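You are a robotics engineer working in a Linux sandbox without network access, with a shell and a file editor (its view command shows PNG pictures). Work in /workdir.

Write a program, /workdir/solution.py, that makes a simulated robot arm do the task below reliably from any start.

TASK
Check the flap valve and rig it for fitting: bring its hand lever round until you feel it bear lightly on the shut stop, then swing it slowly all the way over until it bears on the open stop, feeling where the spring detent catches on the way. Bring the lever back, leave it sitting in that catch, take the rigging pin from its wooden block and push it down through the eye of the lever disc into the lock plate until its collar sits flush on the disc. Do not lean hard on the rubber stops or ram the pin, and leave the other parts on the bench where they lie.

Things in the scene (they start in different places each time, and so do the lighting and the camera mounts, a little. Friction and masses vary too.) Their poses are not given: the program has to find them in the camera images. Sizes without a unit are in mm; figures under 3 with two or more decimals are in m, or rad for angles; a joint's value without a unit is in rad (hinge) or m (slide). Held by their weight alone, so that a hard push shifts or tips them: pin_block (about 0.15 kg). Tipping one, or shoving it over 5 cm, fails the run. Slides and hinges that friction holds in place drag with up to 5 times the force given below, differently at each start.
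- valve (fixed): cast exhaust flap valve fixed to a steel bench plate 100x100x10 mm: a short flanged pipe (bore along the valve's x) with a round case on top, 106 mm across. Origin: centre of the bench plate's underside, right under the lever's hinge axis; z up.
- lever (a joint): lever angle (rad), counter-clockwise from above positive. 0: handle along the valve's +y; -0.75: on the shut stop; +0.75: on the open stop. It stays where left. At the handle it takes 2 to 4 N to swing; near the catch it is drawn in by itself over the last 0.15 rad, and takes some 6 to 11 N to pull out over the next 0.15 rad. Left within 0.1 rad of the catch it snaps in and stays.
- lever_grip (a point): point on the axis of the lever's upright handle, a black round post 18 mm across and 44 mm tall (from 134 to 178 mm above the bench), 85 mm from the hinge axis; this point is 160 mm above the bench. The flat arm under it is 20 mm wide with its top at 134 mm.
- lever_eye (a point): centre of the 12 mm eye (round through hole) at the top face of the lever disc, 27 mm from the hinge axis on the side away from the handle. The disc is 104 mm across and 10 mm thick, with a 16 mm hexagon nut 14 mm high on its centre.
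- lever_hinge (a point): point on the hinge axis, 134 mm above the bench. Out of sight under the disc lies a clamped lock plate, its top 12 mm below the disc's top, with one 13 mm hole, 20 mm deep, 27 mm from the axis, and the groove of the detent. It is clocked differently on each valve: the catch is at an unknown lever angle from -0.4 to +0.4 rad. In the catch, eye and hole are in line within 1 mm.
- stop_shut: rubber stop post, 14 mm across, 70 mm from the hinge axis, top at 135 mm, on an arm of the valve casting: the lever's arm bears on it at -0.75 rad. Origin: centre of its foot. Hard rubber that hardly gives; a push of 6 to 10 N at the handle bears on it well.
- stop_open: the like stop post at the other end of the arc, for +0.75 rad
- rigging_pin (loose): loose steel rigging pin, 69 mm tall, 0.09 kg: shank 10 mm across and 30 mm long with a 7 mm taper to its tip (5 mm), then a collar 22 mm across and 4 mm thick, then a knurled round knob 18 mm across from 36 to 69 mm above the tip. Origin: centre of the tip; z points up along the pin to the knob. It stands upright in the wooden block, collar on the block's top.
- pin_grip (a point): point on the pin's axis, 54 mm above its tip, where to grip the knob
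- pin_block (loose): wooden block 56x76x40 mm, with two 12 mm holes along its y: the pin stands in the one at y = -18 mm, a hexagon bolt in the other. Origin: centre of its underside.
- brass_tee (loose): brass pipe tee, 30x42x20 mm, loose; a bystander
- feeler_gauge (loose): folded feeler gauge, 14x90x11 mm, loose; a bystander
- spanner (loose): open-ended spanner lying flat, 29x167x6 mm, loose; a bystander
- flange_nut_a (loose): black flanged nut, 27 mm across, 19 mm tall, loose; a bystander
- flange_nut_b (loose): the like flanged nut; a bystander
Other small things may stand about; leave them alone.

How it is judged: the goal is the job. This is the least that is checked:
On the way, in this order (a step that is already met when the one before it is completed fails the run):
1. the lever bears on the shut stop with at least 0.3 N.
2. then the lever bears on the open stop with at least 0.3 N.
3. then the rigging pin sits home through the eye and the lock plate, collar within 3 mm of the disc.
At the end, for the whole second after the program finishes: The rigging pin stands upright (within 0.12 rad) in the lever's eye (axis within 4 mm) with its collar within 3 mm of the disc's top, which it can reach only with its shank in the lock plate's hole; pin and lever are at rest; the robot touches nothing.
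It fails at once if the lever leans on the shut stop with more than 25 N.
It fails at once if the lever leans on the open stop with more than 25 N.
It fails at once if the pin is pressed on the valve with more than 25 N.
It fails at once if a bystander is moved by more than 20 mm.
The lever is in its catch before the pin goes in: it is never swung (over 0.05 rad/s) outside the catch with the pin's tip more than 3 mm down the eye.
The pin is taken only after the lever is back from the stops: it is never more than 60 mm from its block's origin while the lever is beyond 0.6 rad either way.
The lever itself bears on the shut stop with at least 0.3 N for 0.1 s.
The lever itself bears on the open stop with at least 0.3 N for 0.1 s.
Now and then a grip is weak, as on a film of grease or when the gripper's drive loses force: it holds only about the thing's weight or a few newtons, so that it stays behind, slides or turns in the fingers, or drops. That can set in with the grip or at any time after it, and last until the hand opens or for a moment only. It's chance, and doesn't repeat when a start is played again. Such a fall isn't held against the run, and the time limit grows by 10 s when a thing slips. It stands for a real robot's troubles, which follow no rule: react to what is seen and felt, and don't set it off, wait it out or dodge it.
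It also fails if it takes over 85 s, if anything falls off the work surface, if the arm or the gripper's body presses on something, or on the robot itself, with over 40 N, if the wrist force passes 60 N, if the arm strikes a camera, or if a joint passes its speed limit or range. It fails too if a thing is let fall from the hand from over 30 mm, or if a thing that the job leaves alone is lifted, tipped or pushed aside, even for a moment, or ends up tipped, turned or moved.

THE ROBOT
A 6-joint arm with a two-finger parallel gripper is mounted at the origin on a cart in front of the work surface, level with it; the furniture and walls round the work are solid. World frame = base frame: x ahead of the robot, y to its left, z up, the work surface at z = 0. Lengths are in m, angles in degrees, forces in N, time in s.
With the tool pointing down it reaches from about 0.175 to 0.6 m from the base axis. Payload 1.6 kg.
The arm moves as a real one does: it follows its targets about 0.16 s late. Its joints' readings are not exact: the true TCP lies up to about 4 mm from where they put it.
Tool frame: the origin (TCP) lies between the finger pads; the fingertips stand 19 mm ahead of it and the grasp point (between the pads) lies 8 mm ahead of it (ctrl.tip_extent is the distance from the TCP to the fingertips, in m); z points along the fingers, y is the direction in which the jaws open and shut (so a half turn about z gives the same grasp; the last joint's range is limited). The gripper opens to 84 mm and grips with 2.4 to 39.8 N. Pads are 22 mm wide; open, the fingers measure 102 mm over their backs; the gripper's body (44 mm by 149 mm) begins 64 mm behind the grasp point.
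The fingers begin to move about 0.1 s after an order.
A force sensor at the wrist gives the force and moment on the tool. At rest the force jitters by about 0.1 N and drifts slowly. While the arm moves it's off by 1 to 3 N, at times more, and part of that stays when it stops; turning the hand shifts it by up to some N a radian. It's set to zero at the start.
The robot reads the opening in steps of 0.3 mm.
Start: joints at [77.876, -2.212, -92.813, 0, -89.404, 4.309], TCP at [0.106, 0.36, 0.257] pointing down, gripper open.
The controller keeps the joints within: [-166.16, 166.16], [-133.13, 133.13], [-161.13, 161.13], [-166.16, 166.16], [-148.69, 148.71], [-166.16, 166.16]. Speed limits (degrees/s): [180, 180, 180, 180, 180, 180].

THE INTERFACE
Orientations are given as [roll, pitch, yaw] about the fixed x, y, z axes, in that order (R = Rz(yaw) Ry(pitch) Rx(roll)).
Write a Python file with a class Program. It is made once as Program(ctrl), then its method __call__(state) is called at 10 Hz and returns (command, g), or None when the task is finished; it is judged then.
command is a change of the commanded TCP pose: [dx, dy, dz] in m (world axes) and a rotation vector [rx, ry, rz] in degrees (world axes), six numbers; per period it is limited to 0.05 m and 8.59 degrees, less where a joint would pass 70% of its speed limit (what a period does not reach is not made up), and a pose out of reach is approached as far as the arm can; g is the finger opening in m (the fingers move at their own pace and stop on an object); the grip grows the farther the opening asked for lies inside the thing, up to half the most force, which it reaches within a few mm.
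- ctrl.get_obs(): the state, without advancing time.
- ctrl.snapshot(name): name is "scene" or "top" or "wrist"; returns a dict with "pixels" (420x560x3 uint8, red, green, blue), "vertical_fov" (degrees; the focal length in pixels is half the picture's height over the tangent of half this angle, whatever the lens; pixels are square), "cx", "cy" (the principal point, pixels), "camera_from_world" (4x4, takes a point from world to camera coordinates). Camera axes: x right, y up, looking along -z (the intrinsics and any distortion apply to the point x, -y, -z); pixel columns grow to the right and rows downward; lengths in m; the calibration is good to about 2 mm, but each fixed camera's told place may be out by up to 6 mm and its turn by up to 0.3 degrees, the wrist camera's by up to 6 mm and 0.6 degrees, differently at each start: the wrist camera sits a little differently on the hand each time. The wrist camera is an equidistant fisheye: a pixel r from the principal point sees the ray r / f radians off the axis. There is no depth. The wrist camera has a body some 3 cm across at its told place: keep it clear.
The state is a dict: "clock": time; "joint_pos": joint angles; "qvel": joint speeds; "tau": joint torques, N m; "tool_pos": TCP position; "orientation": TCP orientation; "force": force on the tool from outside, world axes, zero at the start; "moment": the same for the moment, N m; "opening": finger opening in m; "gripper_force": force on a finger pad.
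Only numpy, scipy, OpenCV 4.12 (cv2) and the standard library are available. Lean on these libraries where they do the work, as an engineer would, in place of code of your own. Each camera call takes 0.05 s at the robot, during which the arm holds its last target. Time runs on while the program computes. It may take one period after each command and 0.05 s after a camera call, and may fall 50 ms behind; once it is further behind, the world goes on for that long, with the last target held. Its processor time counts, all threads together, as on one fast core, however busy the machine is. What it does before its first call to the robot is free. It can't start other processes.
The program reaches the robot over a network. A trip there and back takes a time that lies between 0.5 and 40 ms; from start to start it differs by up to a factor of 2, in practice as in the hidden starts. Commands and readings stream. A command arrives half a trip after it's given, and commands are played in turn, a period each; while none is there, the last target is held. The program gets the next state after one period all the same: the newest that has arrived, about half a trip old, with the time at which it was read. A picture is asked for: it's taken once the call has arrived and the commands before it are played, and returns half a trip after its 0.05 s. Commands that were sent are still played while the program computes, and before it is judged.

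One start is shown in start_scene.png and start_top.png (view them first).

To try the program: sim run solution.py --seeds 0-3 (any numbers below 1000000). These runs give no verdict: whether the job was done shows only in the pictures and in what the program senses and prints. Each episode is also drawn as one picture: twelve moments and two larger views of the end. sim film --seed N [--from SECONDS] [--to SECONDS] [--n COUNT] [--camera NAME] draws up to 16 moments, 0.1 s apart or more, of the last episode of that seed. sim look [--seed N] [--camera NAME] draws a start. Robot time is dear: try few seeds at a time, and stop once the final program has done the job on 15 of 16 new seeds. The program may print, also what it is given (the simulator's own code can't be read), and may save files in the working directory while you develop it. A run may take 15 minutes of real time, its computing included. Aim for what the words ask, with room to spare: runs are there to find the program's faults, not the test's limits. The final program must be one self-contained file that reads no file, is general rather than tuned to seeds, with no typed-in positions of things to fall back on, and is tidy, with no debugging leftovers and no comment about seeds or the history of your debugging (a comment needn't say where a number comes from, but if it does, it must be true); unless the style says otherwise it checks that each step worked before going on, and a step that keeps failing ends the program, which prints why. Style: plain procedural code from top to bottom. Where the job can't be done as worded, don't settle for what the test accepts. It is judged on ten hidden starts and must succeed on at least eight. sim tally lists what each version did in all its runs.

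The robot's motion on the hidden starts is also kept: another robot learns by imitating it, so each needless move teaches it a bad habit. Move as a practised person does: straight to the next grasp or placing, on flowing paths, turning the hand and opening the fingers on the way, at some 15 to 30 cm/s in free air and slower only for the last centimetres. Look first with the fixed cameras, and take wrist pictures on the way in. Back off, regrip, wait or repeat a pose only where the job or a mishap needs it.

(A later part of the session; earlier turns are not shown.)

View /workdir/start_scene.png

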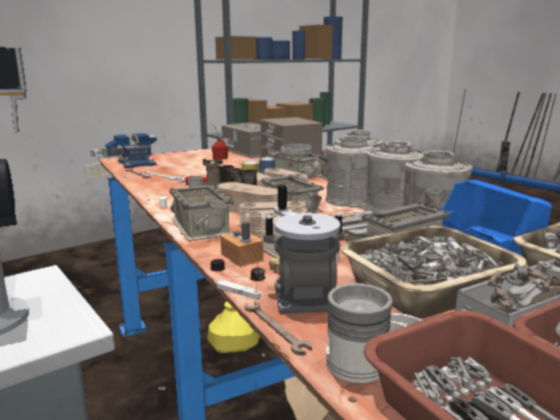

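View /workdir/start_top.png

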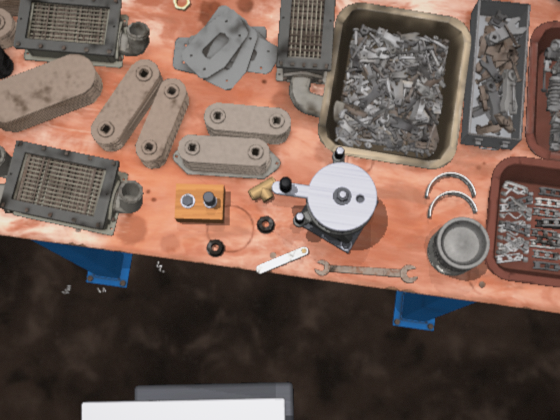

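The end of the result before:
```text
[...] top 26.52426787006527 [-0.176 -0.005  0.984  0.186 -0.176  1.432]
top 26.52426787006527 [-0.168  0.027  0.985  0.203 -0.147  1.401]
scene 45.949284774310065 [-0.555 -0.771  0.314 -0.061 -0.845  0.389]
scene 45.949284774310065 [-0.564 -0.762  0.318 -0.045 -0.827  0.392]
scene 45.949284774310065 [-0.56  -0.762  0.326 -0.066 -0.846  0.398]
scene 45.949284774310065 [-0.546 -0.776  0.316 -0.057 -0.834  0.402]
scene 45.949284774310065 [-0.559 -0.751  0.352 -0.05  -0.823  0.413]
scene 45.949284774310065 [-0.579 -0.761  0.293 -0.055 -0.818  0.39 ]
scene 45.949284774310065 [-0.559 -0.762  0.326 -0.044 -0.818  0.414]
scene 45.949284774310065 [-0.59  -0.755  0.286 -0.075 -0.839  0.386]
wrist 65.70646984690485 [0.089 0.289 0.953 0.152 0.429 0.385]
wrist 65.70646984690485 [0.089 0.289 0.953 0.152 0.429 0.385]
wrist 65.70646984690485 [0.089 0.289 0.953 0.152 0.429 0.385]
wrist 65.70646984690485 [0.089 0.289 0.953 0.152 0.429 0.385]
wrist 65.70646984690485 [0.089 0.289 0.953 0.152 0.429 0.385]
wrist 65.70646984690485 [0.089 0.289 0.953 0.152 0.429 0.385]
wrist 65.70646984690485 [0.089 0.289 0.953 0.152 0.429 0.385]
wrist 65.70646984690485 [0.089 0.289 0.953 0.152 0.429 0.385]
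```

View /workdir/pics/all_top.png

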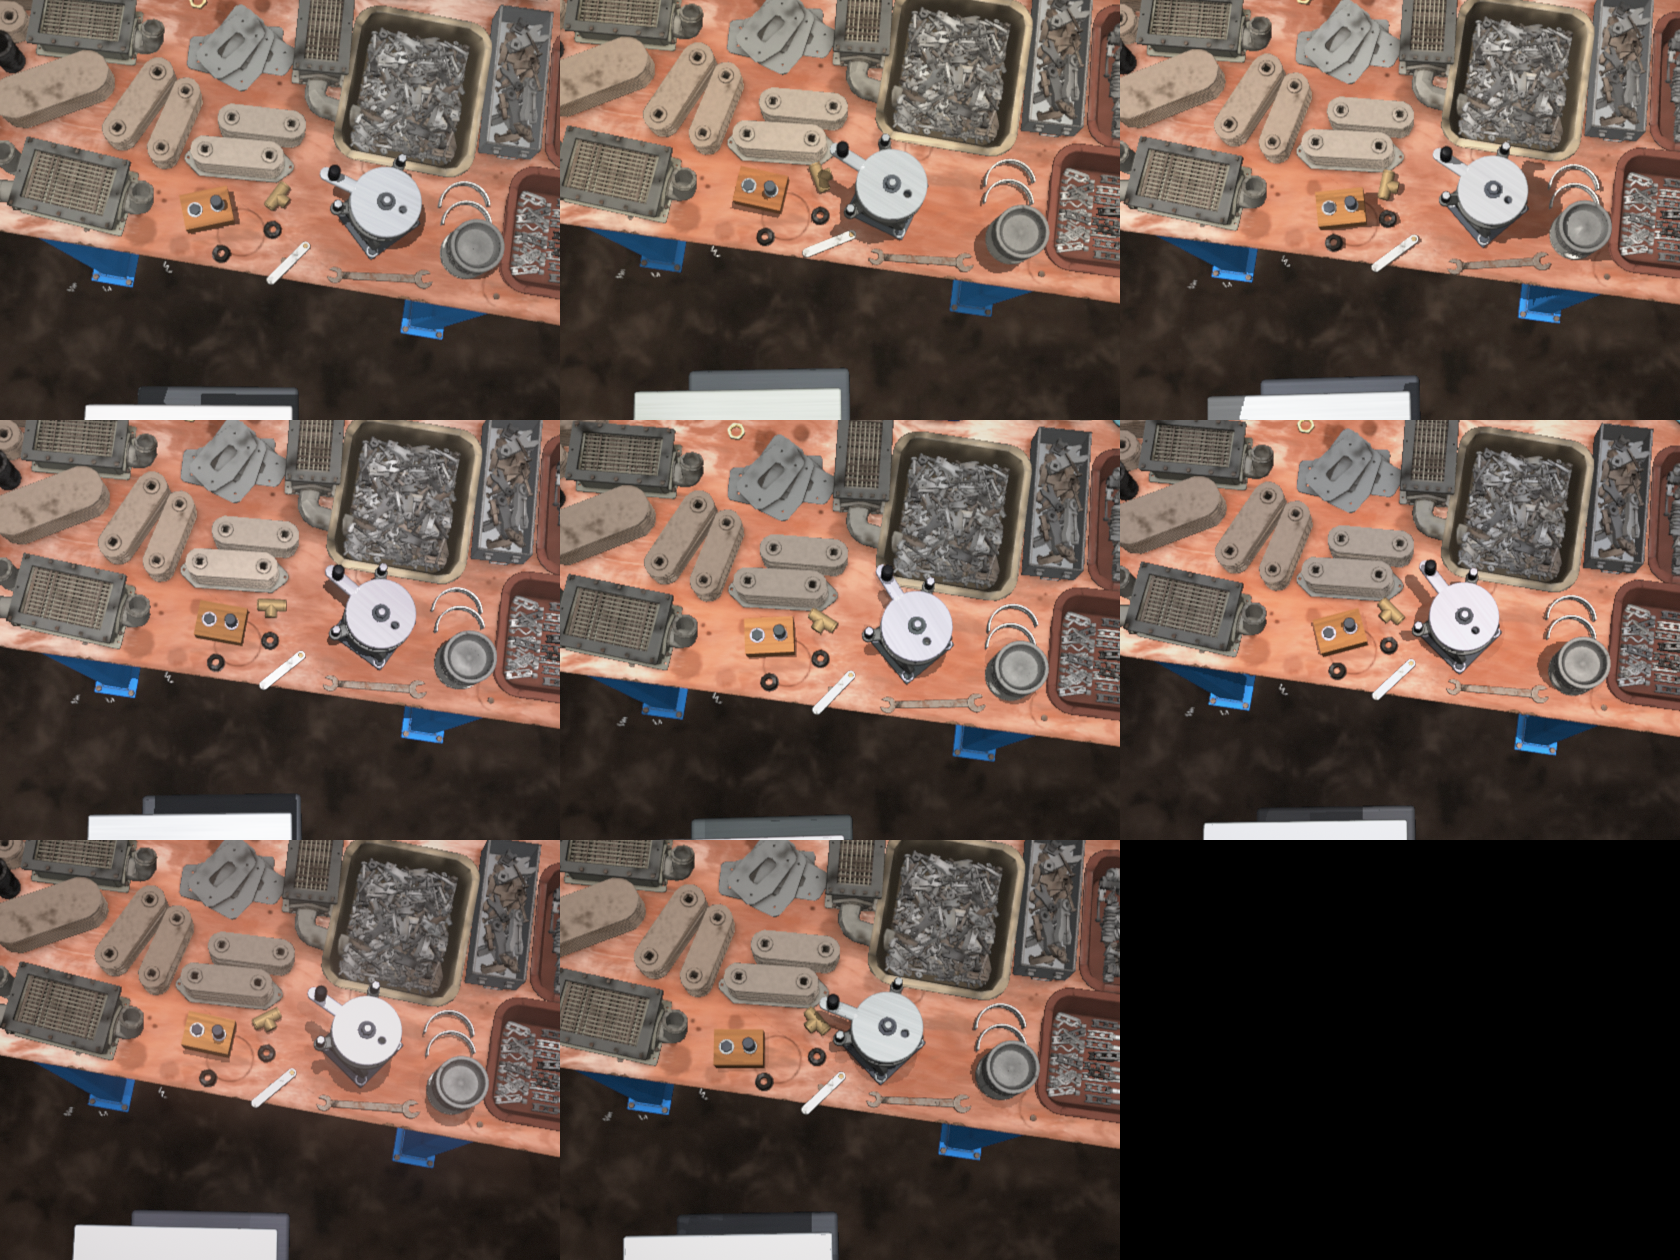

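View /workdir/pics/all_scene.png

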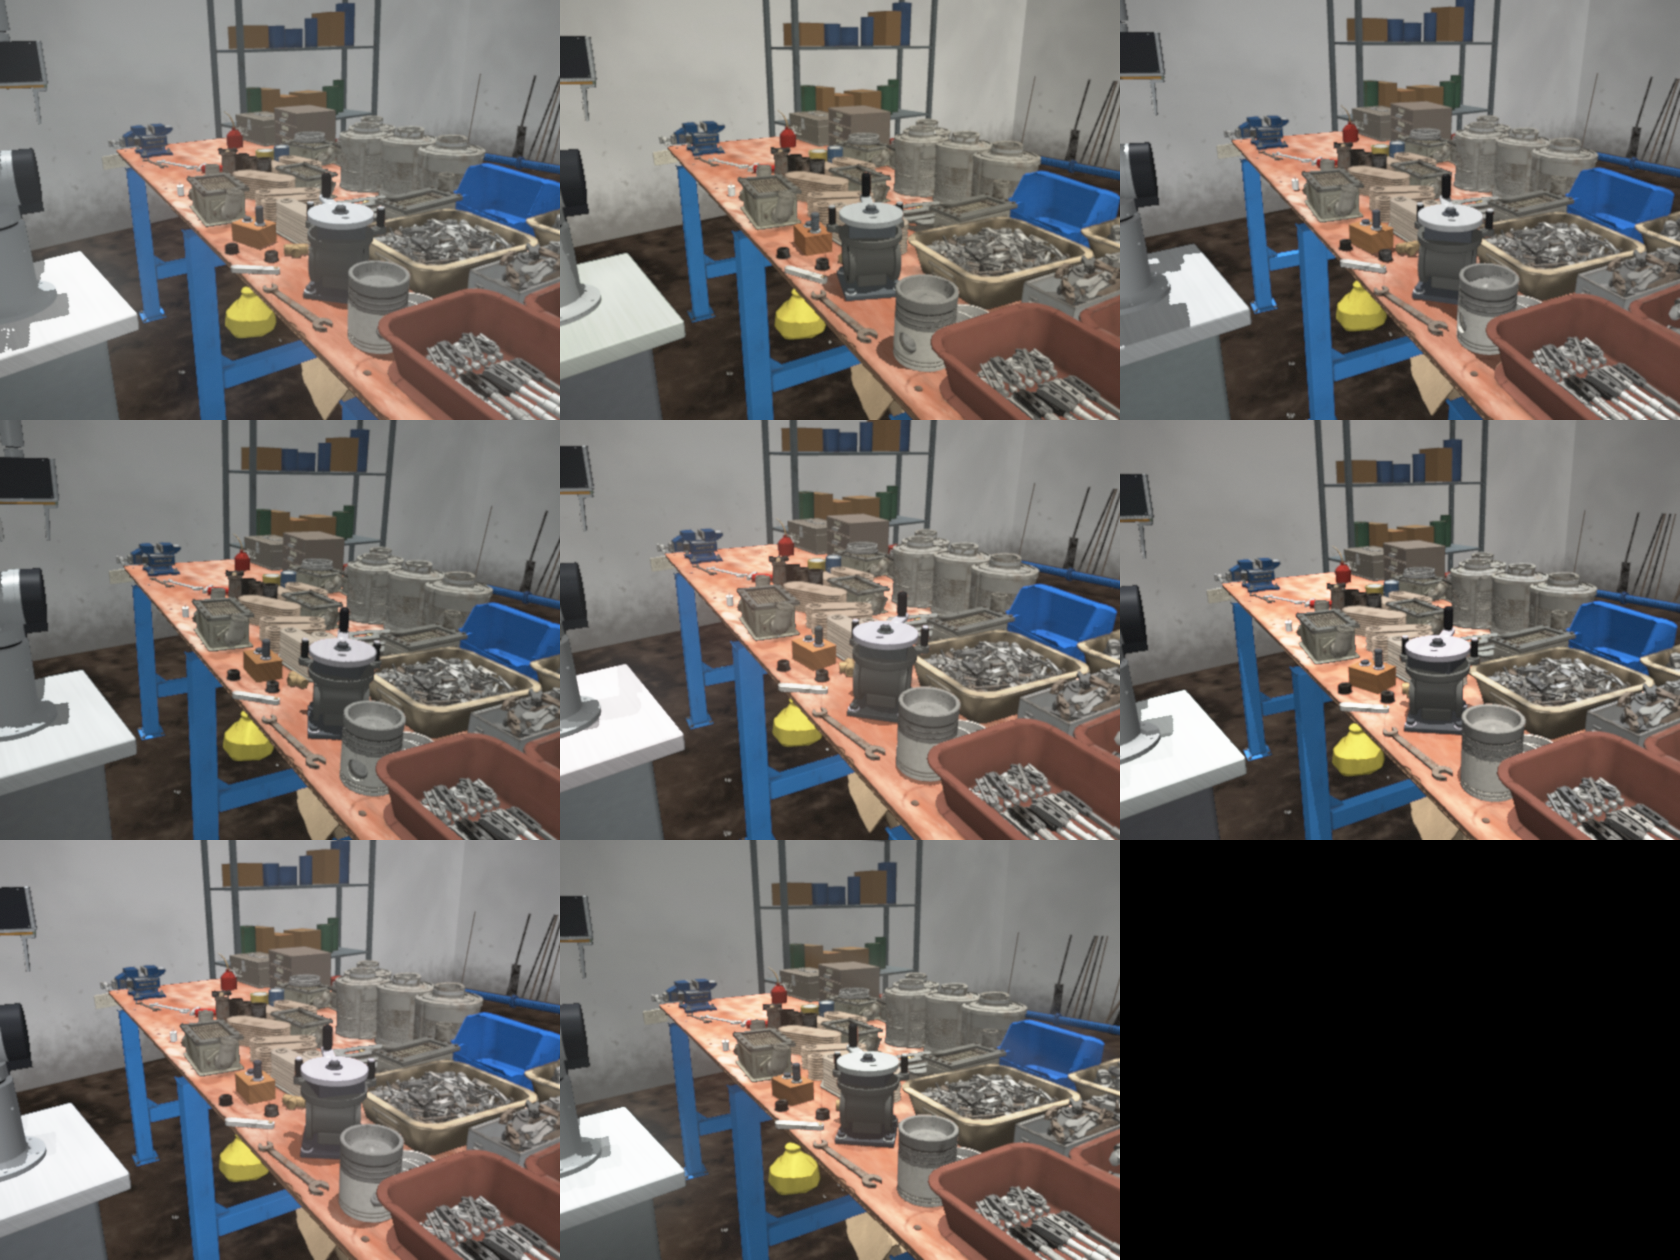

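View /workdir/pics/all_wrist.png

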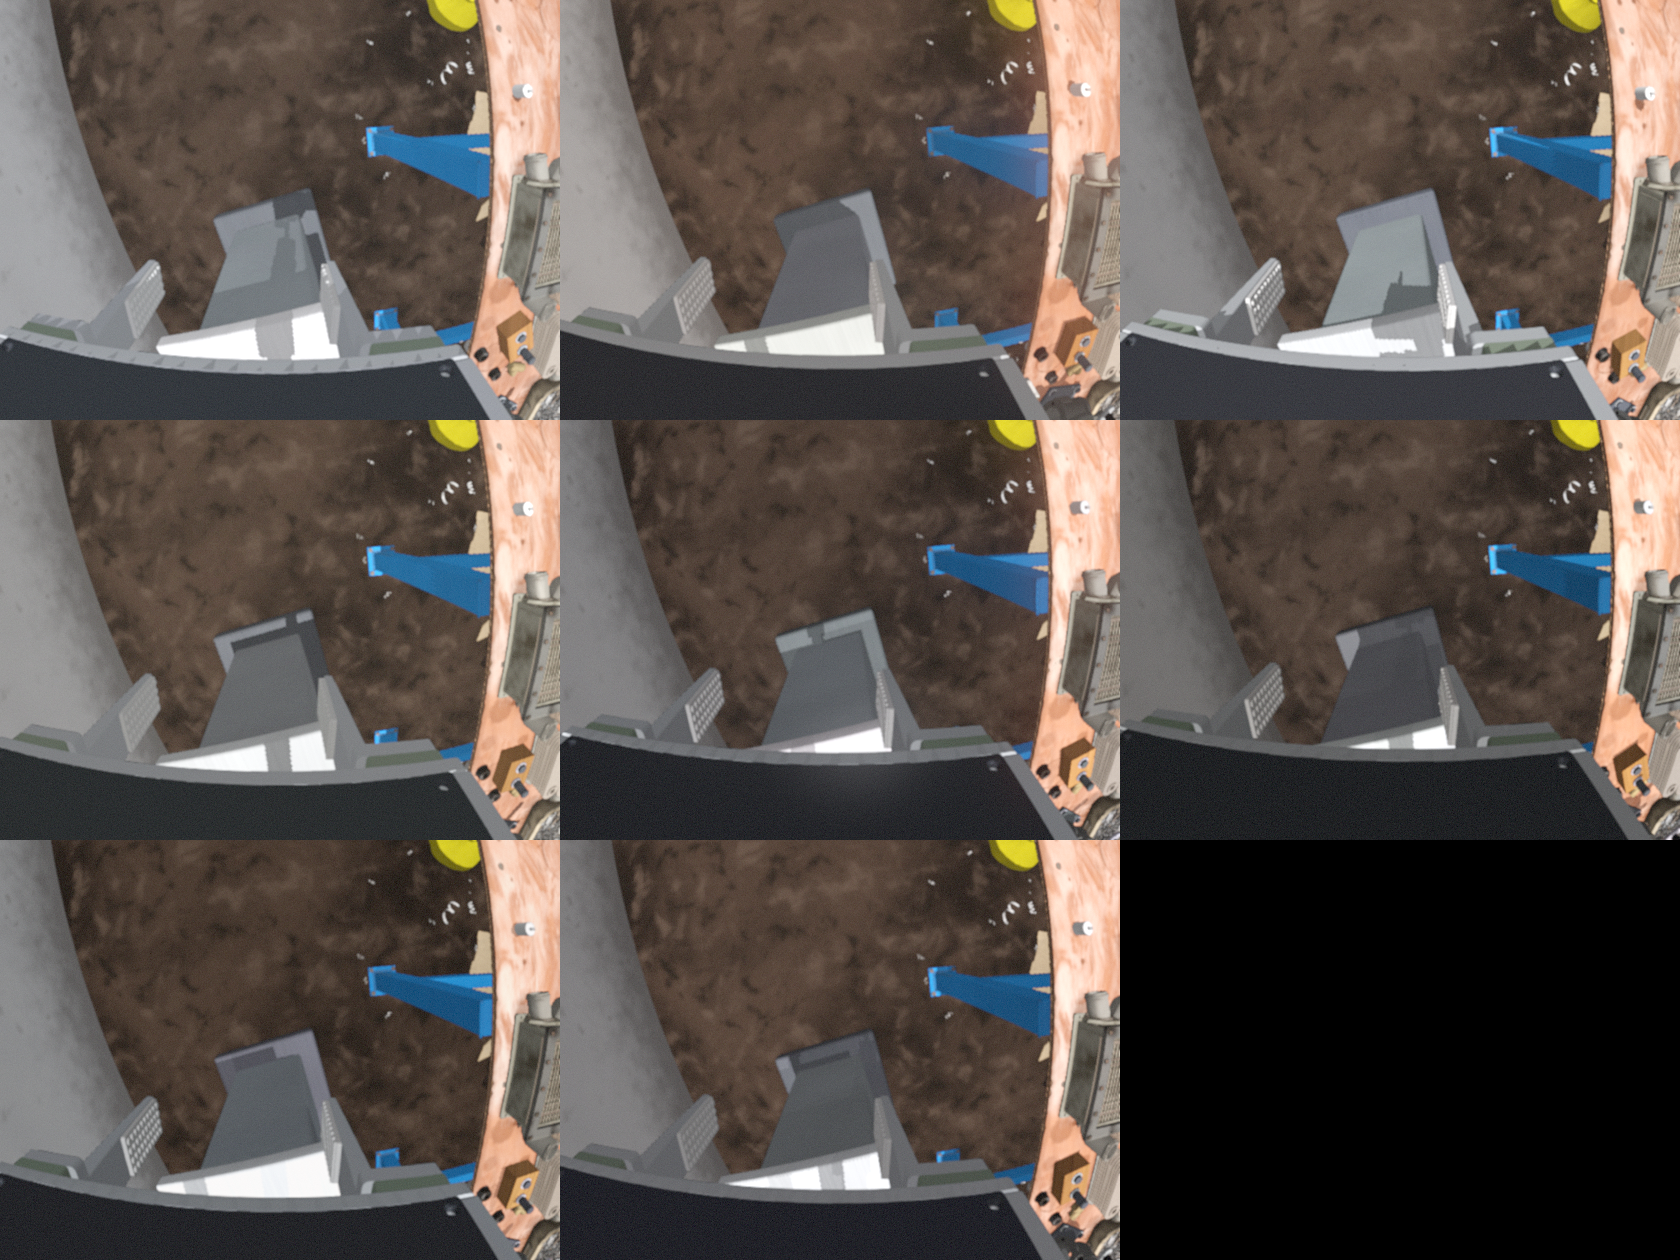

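```bash
cd /workdir; cat > dev/v2.py <<'E'
import pickle,cv2,numpy as np,glob
from scipy.spatial.transform import Rotation as R
fs=sorted(glob.glob('data/start_*.pkl'))
D=[pickle.load(open(f,'rb')) for f in fs]
np.set_printoptions(precision=4,suppress=True)
im=[cv2.resize(d['top']['pixels'][130:270,160:420,::-1],None,fx=3.5,fy=3.5,interpolation=cv2.INTER_CUBIC) for d in D]
cv2.imwrite('pics/z.png',np.vstack([np.hstack(im[i:i+2]) for i in (0,2,4,6)]))
for d in D:
    s=d['state'];T=np.eye(4);T[:3,:3]=R.from_euler('xyz',s['orientation'],degrees=True).as_matrix();T[:3,3]=s['tool_pos']
    print((np.linalg.inv(T)@np.linalg.inv(d['wrist']['camera_from_world']))[:3].ravel(), s['joint_pos'],s['tool_pos'], d['wrist']['cx'])
im=[cv2.resize(d['wrist']['pixels'][230:400,60:400,::-1],None,fx=2.6,fy=2.6,interpolation=cv2.INTER_CUBIC) for d in D]
cv2.imwrite('pics/z2.png',np.vstack([np.hstack(im[i:i+2]) for i in (0,2,4,6)]))
E
python3 dev/v2.py
```

View /workdir/pics/z.png

View /workdir/pics/z2.png

```text
[-0.0005  0.956   0.2933  0.0789  1.      0.0007 -0.0005  0.0244 -0.0007
  0.2933 -0.956  -0.1314] [ 77.8513  -1.8499 -92.8274   0.2632 -89.5398   4.334 ] [0.1049 0.3595 0.2549] 282.14243195217676
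[-0.0005  0.956   0.2933  0.0789  1.      0.0007 -0.0005  0.0244 -0.0007
  0.2932 -0.956  -0.1314] [ 77.8514  -1.8497 -92.8276   0.2631 -89.5398   4.3343] [0.1049 0.3595 0.2549] 282.14243195217676
[-0.0005  0.956   0.2932  0.0789  1.      0.0007 -0.0005  0.0245 -0.0007
  0.2932 -0.956  -0.1314] [ 77.8516  -1.8497 -92.8275   0.2632 -89.5399   4.3345] [0.1049 0.3595 0.2549] 282.14243195217676
[-0.0005  0.956   0.2932  0.0789  1.      0.0007 -0.0005  0.0244 -0.0007
  0.2932 -0.956  -0.1314] [ 77.8515  -1.8498 -92.8276   0.2632 -89.5396   4.3343] [0.1049 0.3595 0.2549] 282.14243195217676
[-0.0005  0.956   0.2933  0.0789  1.      0.0007 -0.0005  0.0244 -0.0007
  0.2933 -0.956  -0.1314] [ 77.8515  -1.8497 -92.8275   0.2633 -89.5398   4.3343] [0.1049 0.3595 0.2549] 282.14243195217676
[-0.0005  0.956   0.2933  0.0789  1.      0.0007 -0.0005  0.0244 -0.0007
  0.2933 -0.956  -0.1314] [ 77.8515  -1.8499 -92.8275   0.263  -89.5397   4.3341] [0.1049 0.3595 0.2549] 282.14243195217676
[-0.0005  0.956   0.2933  0.0789  1.      0.0006 -0.0005  0.0244 -0.0007
  0.2933 -0.956  -0.1314] [ 77.8513  -1.8499 -92.8276   0.2631 -89.54     4.3344] [0.1049 0.3595 0.2549] 282.14243195217676
[-0.0005  0.956   0.2933  0.0789  1.      0.0006 -0.0005  0.0244 -0.0007
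  0.2933 -0.956  -0.1314] [ 77.8513  -1.8497 -92.8276   0.2629 -89.5398   4.3342] [0.1049 0.3595 0.2549] 282.14243195217676
```

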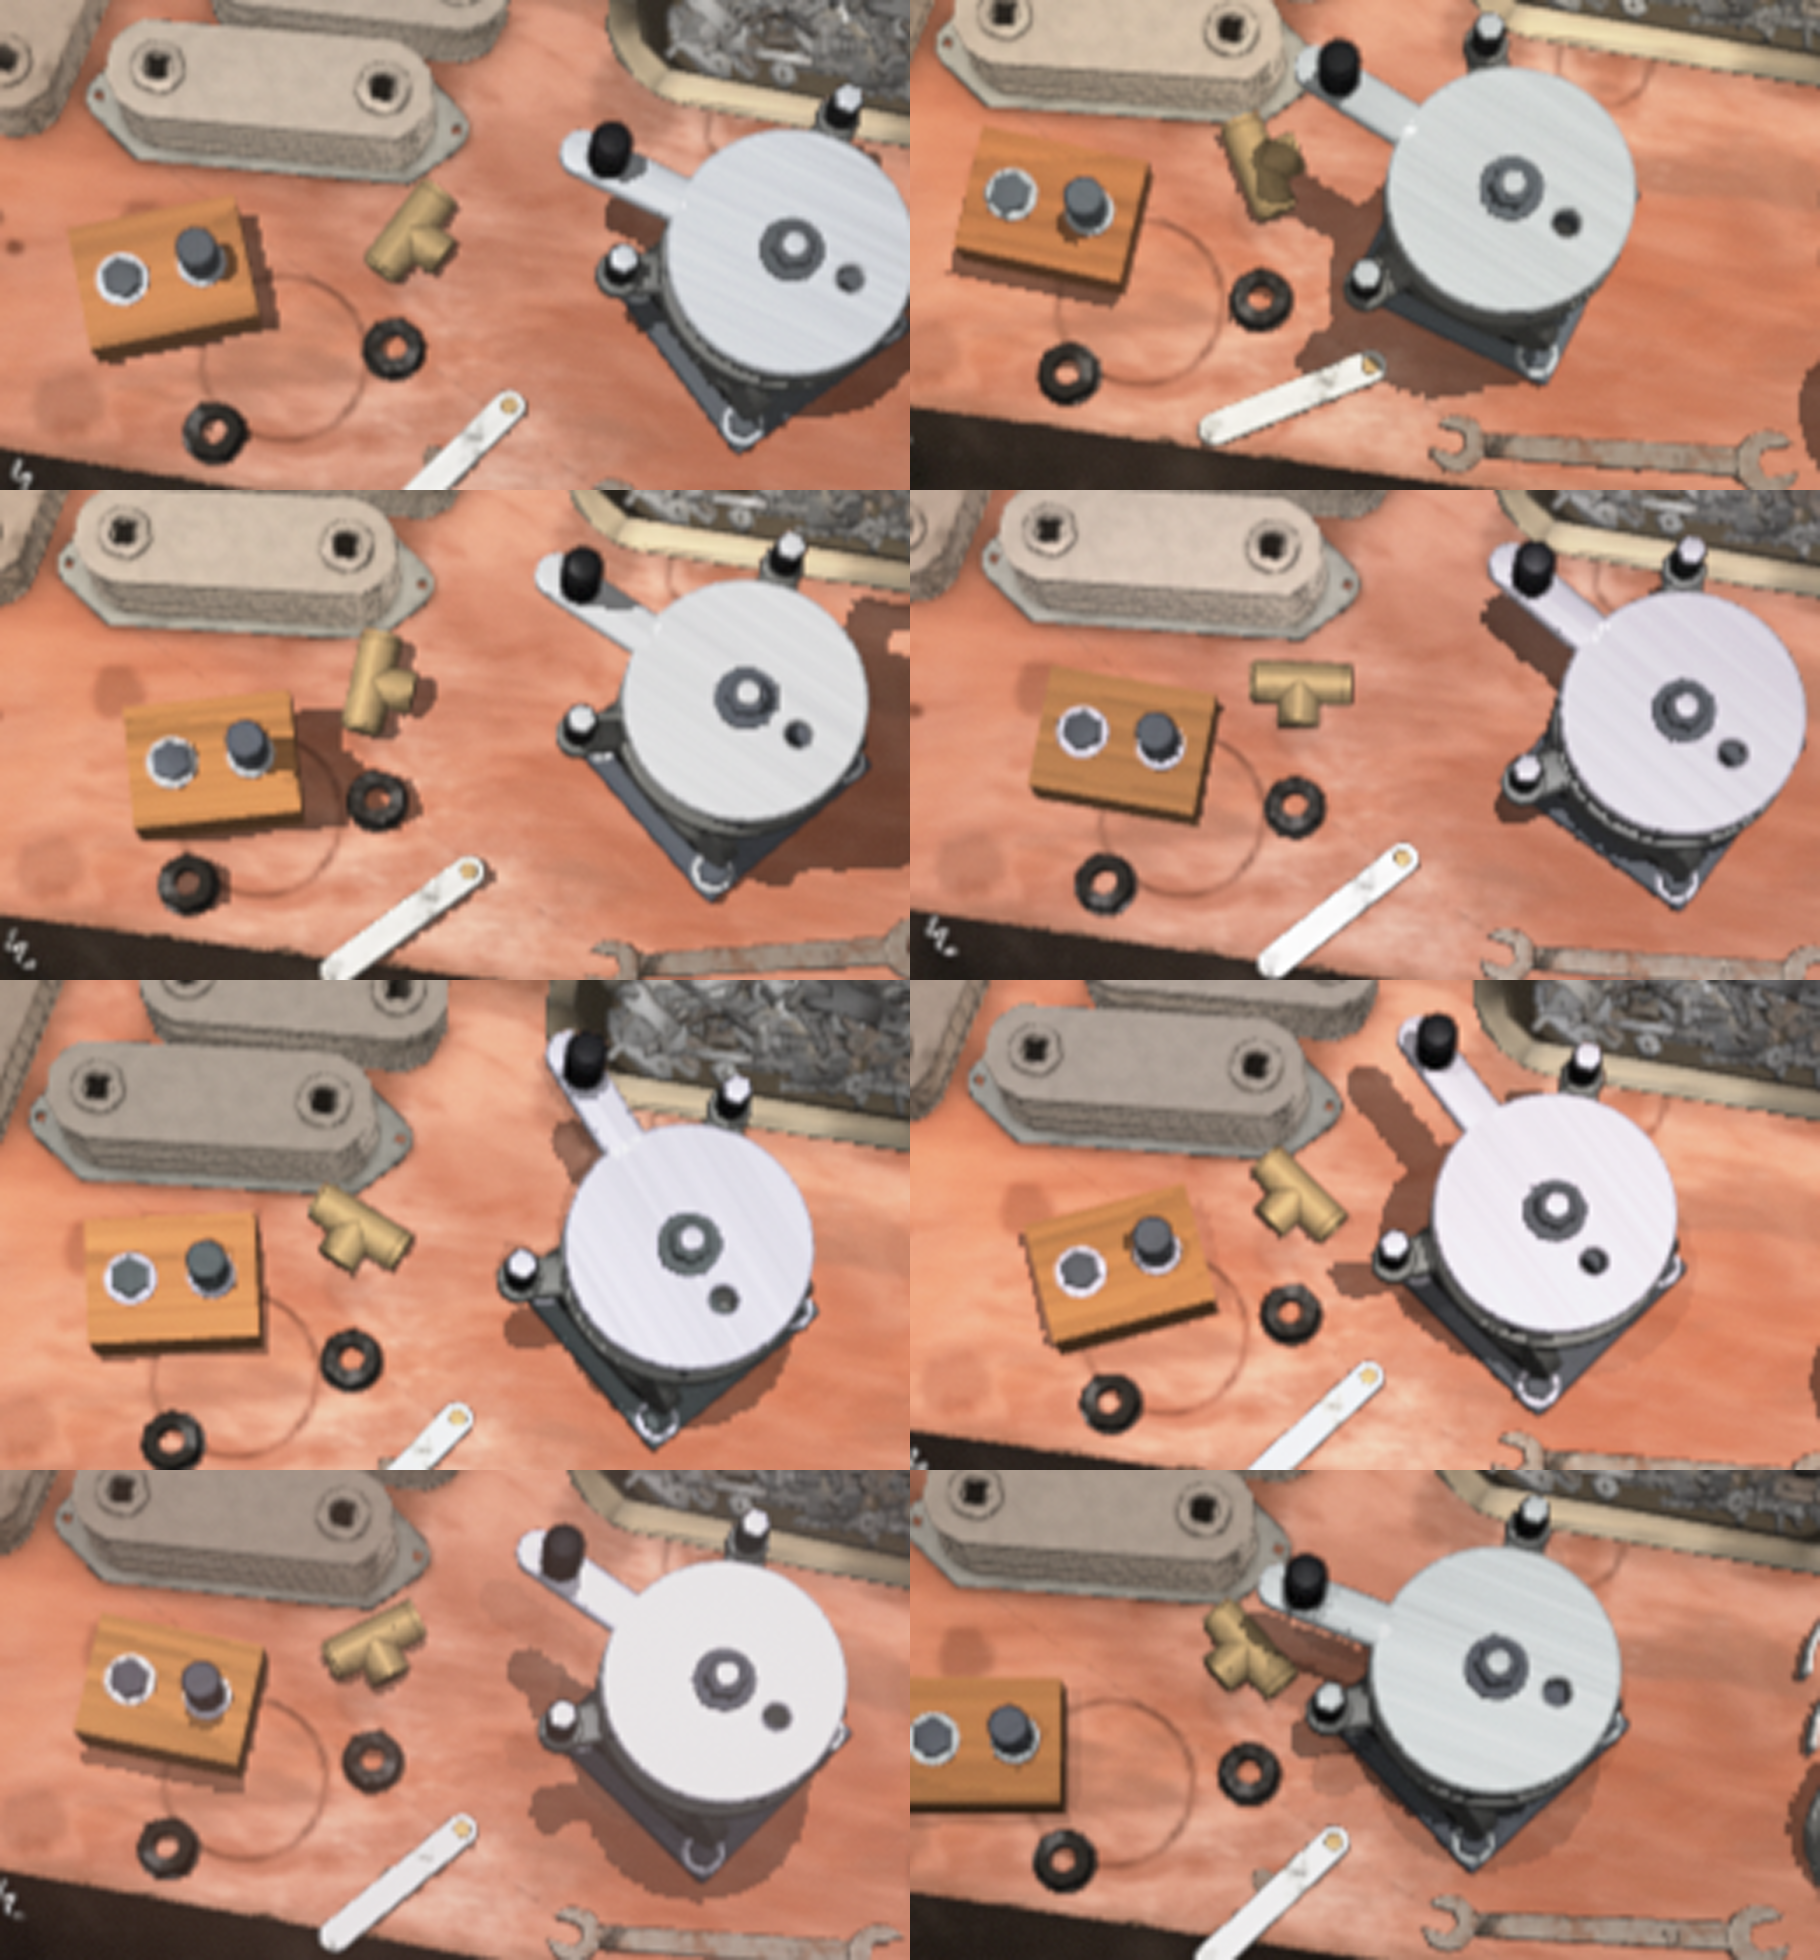

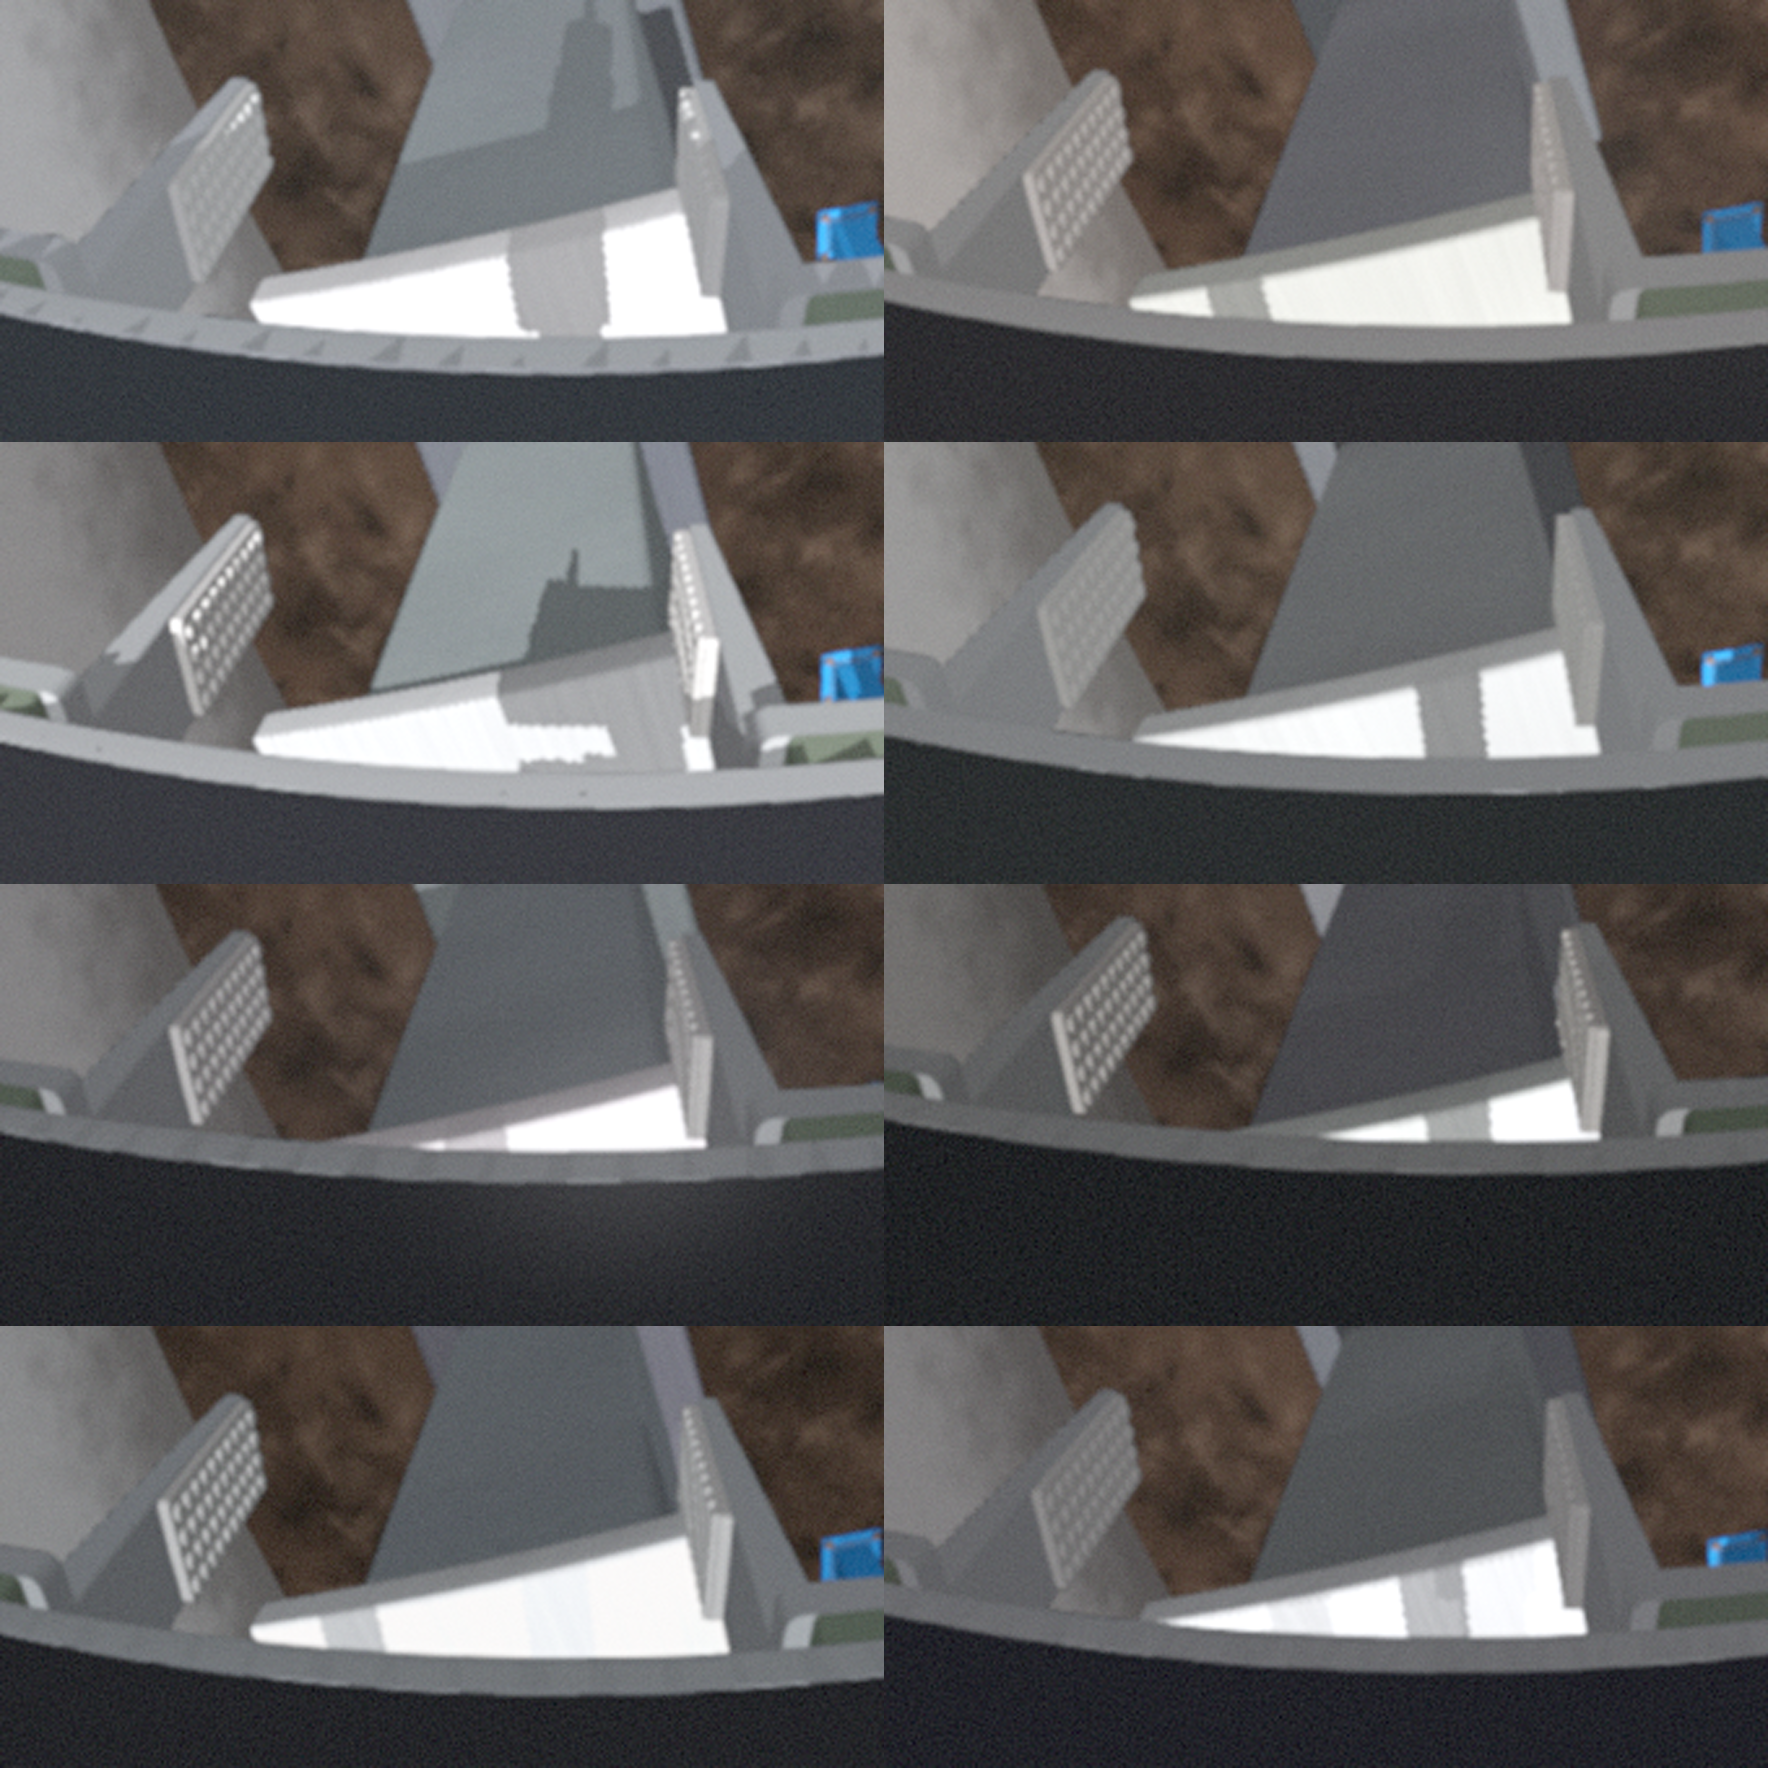

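```bash
cd /workdir; cat > dev/vis.py <<'E'
import cv2
import numpy as np
from scipy.ndimage import map_coordinates, gaussian_filter1d
from scipy.optimize import least_squares
from scipy.spatial.transform import Rotation

DISC_Z, DISC_R, EYE_ARM, EYE_R = 0.134, 0.052, 0.027, 0.006
HANDLE_ARM, HANDLE_TOP = 0.085, 0.178
STOP_ARM, STOP_ANGLE = 0.070, 0.75
STOP_BEARING = STOP_ANGLE + np.arcsin(0.017 / STOP_ARM)
BLOCK_TOP, KNOB_TOP = 0.040, 0.079

def unit(a):
    return np.stack([np.cos(a), np.sin(a)], -1)
def at_height(xy, z):
    xy=np.asarray(xy)
    return np.concatenate([xy, np.full(xy.shape[:-1] + (1,), z)], -1)
def take(shot, fisheye):
    return dict(rgb=shot['pixels'], f=shot['pixels'].shape[0]/2/np.tan(np.radians(shot['vertical_fov'])/2), c=np.array([shot['cx'],shot['cy']]),
       pose=np.linalg.inv(shot['camera_from_world'])@np.diag([1.,-1,-1,1]), fisheye=fisheye)
def project(v, P):
    q=(P-v['pose'][:3,3])@v['pose'][:3,:3]
    if v['fisheye']:
        r=np.hypot(q[...,0],q[...,1])+1e-12
        s=np.arctan2(r,q[...,2])/r
    else: s=1/q[...,2]
    return v['c']+v['f']*q[...,:2]*s[...,None]
def rays(v, px):
    d=(np.asarray(px,float)-v['c'])/v['f']
    if v['fisheye']:
        r=np.linalg.norm(d,axis=-1,keepdims=True)+1e-12
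        q=np.concatenate([d*np.sin(r)/r,np.cos(r)],-1)
    else: q=at_height(d,1.)
    return q@v['pose'][:3,:3].T
def on_plane(v,px,z):
    d=rays(v,px);o=v['pose'][:3,3]
    return (o+d*((z-o[2])/d[...,2:]))[...,:2]
def sample(v,img,P):
    px=project(v,P)
    return map_coordinates(img,[px[...,1],px[...,0]],order=1,cval=np.nan)
def ring(c,r,z,n=24):
    return at_height(np.asarray(c)[...,None,:]+r*unit(np.arange(n)*2*np.pi/n),z)

def find_valve(v):
    white=v['rgb'].min(2).astype(np.float32)
    mid=at_height(on_plane(v,v['c'],DISC_Z),DISC_Z)
    scale=v['f']/np.linalg.norm(mid-v['pose'][:3,3])
    n=int(1.25*DISC_R*scale)
    r=np.hypot(*np.mgrid[-n:n+1,-n:n+1])/scale
    t=((r<DISC_R)&(r>0.013)).astype(np.float32)
    _,score,_,loc=cv2.minMaxLoc(cv2.matchTemplate(white,t,cv2.TM_CCOEFF_NORMED))
    hinge=on_plane(v,np.add(loc,n),DISC_Z)
    a=np.radians(np.arange(0,360,0.5))
    u=unit(a)
    m=lambda c,r,z: sample(v,white,ring(c,r,z,12)).mean(-1)
    s=m(hinge+0.062*u,0.007,DISC_Z)-m(hinge-EYE_ARM*u,0.004,DISC_Z)-m(hinge+HANDLE_ARM*u,0.006,HANDLE_TOP-0.005)
    lever=a[np.argmax(gaussian_filter1d(s,3,mode='wrap'))]
    mids=lever+np.arange(-STOP_ANGLE,STOP_ANGLE,0.005)
    s=0
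    for side in (-1,1):
        c=hinge+STOP_ARM*unit(mids+side*STOP_BEARING)
        s=s+m(c,0.003,0.139)-m(c,0.008,0.130)
    return hinge,lever,mids[np.argmax(s)],score,s.max()

def find_pin(v):
    hsv=cv2.cvtColor(cv2.GaussianBlur(v['rgb'],(3,3),0),cv2.COLOR_RGB2HSV)
    wood=cv2.inRange(hsv,(11,130,50),(21,255,255))
    return wood
E
cat > dev/t1.py <<'E'
import pickle,glob,sys,time
sys.path.insert(0,'dev')
from vis import *
out=[]
for f in sorted(glob.glob('data/start_*.pkl')):
    d=pickle.load(open(f,'rb'));v=take(d['top'],False)
    t=time.time();h,l,m,s,s2=find_valve(v);print(h.round(4),np.degrees([l,m]).round(1),round(l-m,2),round(s,2),round(s2),round(time.time()-t,3))
    im=cv2.resize(v['rgb'][:,:,::-1],None,fx=3,fy=3,interpolation=cv2.INTER_CUBIC)
    for P in (ring(h,DISC_R,DISC_Z),ring(h+HANDLE_ARM*unit(l),.009,HANDLE_TOP,8),ring(h-EYE_ARM*unit(l),.006,DISC_Z,8),ring(h+.07*unit(m+STOP_BEARING),.005,.139,8),ring(h+.07*unit(m-STOP_BEARING),.005,.139,8)):
        for p in project(v,P): cv2.circle(im,tuple(int(x) for x in p*3+1),1,(0,255,0),-1)
    w=cv2.resize(find_pin(v),None,fx=3,fy=3); im[w>0,0]=255
    out.append(im[380:800,400:1300])
    print('   wood',cv2.connectedComponentsWithStats(find_pin(v))[2][:,4].tolist().__class__(sorted(cv2.connectedComponentsWithStats(find_pin(v))[2][:,4].tolist())[-4:]))
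cv2.imwrite('pics/z.png',np.vstack([np.hstack(out[i:i+2]) for i in (0,2,4,6)]))
E
python3 dev/t1.py
```

View /workdir/pics/z.png

```text
[ 0.4498 -0.2928] [65.  35.8] 0.51 0.84 260 0.04
   wood [1440, 233760]
[ 0.4414 -0.2313] [56.5 63.1] -0.12 0.83 232 0.024
   wood [1501, 233699]
[ 0.4481 -0.2893] [54.5 38.5] 0.28 0.85 268 0.025
   wood [1471, 233729]
[ 0.4413 -0.3017] [48.5 52.8] -0.08 0.84 244 0.027
   wood [1347, 233853]
[ 0.4429 -0.2732] [29.5 38.4] -0.16 0.85 288 0.022
   wood [1503, 233697]
[ 0.4457 -0.2506] [36.  43.2] -0.13 0.84 305 0.021
   wood [1415, 233785]
[ 0.4461 -0.2888] [56.  46.3] 0.17 0.86 280 0.024
   wood [1315, 233885]
[ 0.4486 -0.2427] [68.5 42.7] 0.45 0.86 239 0.022
   wood [1484, 233716]
```

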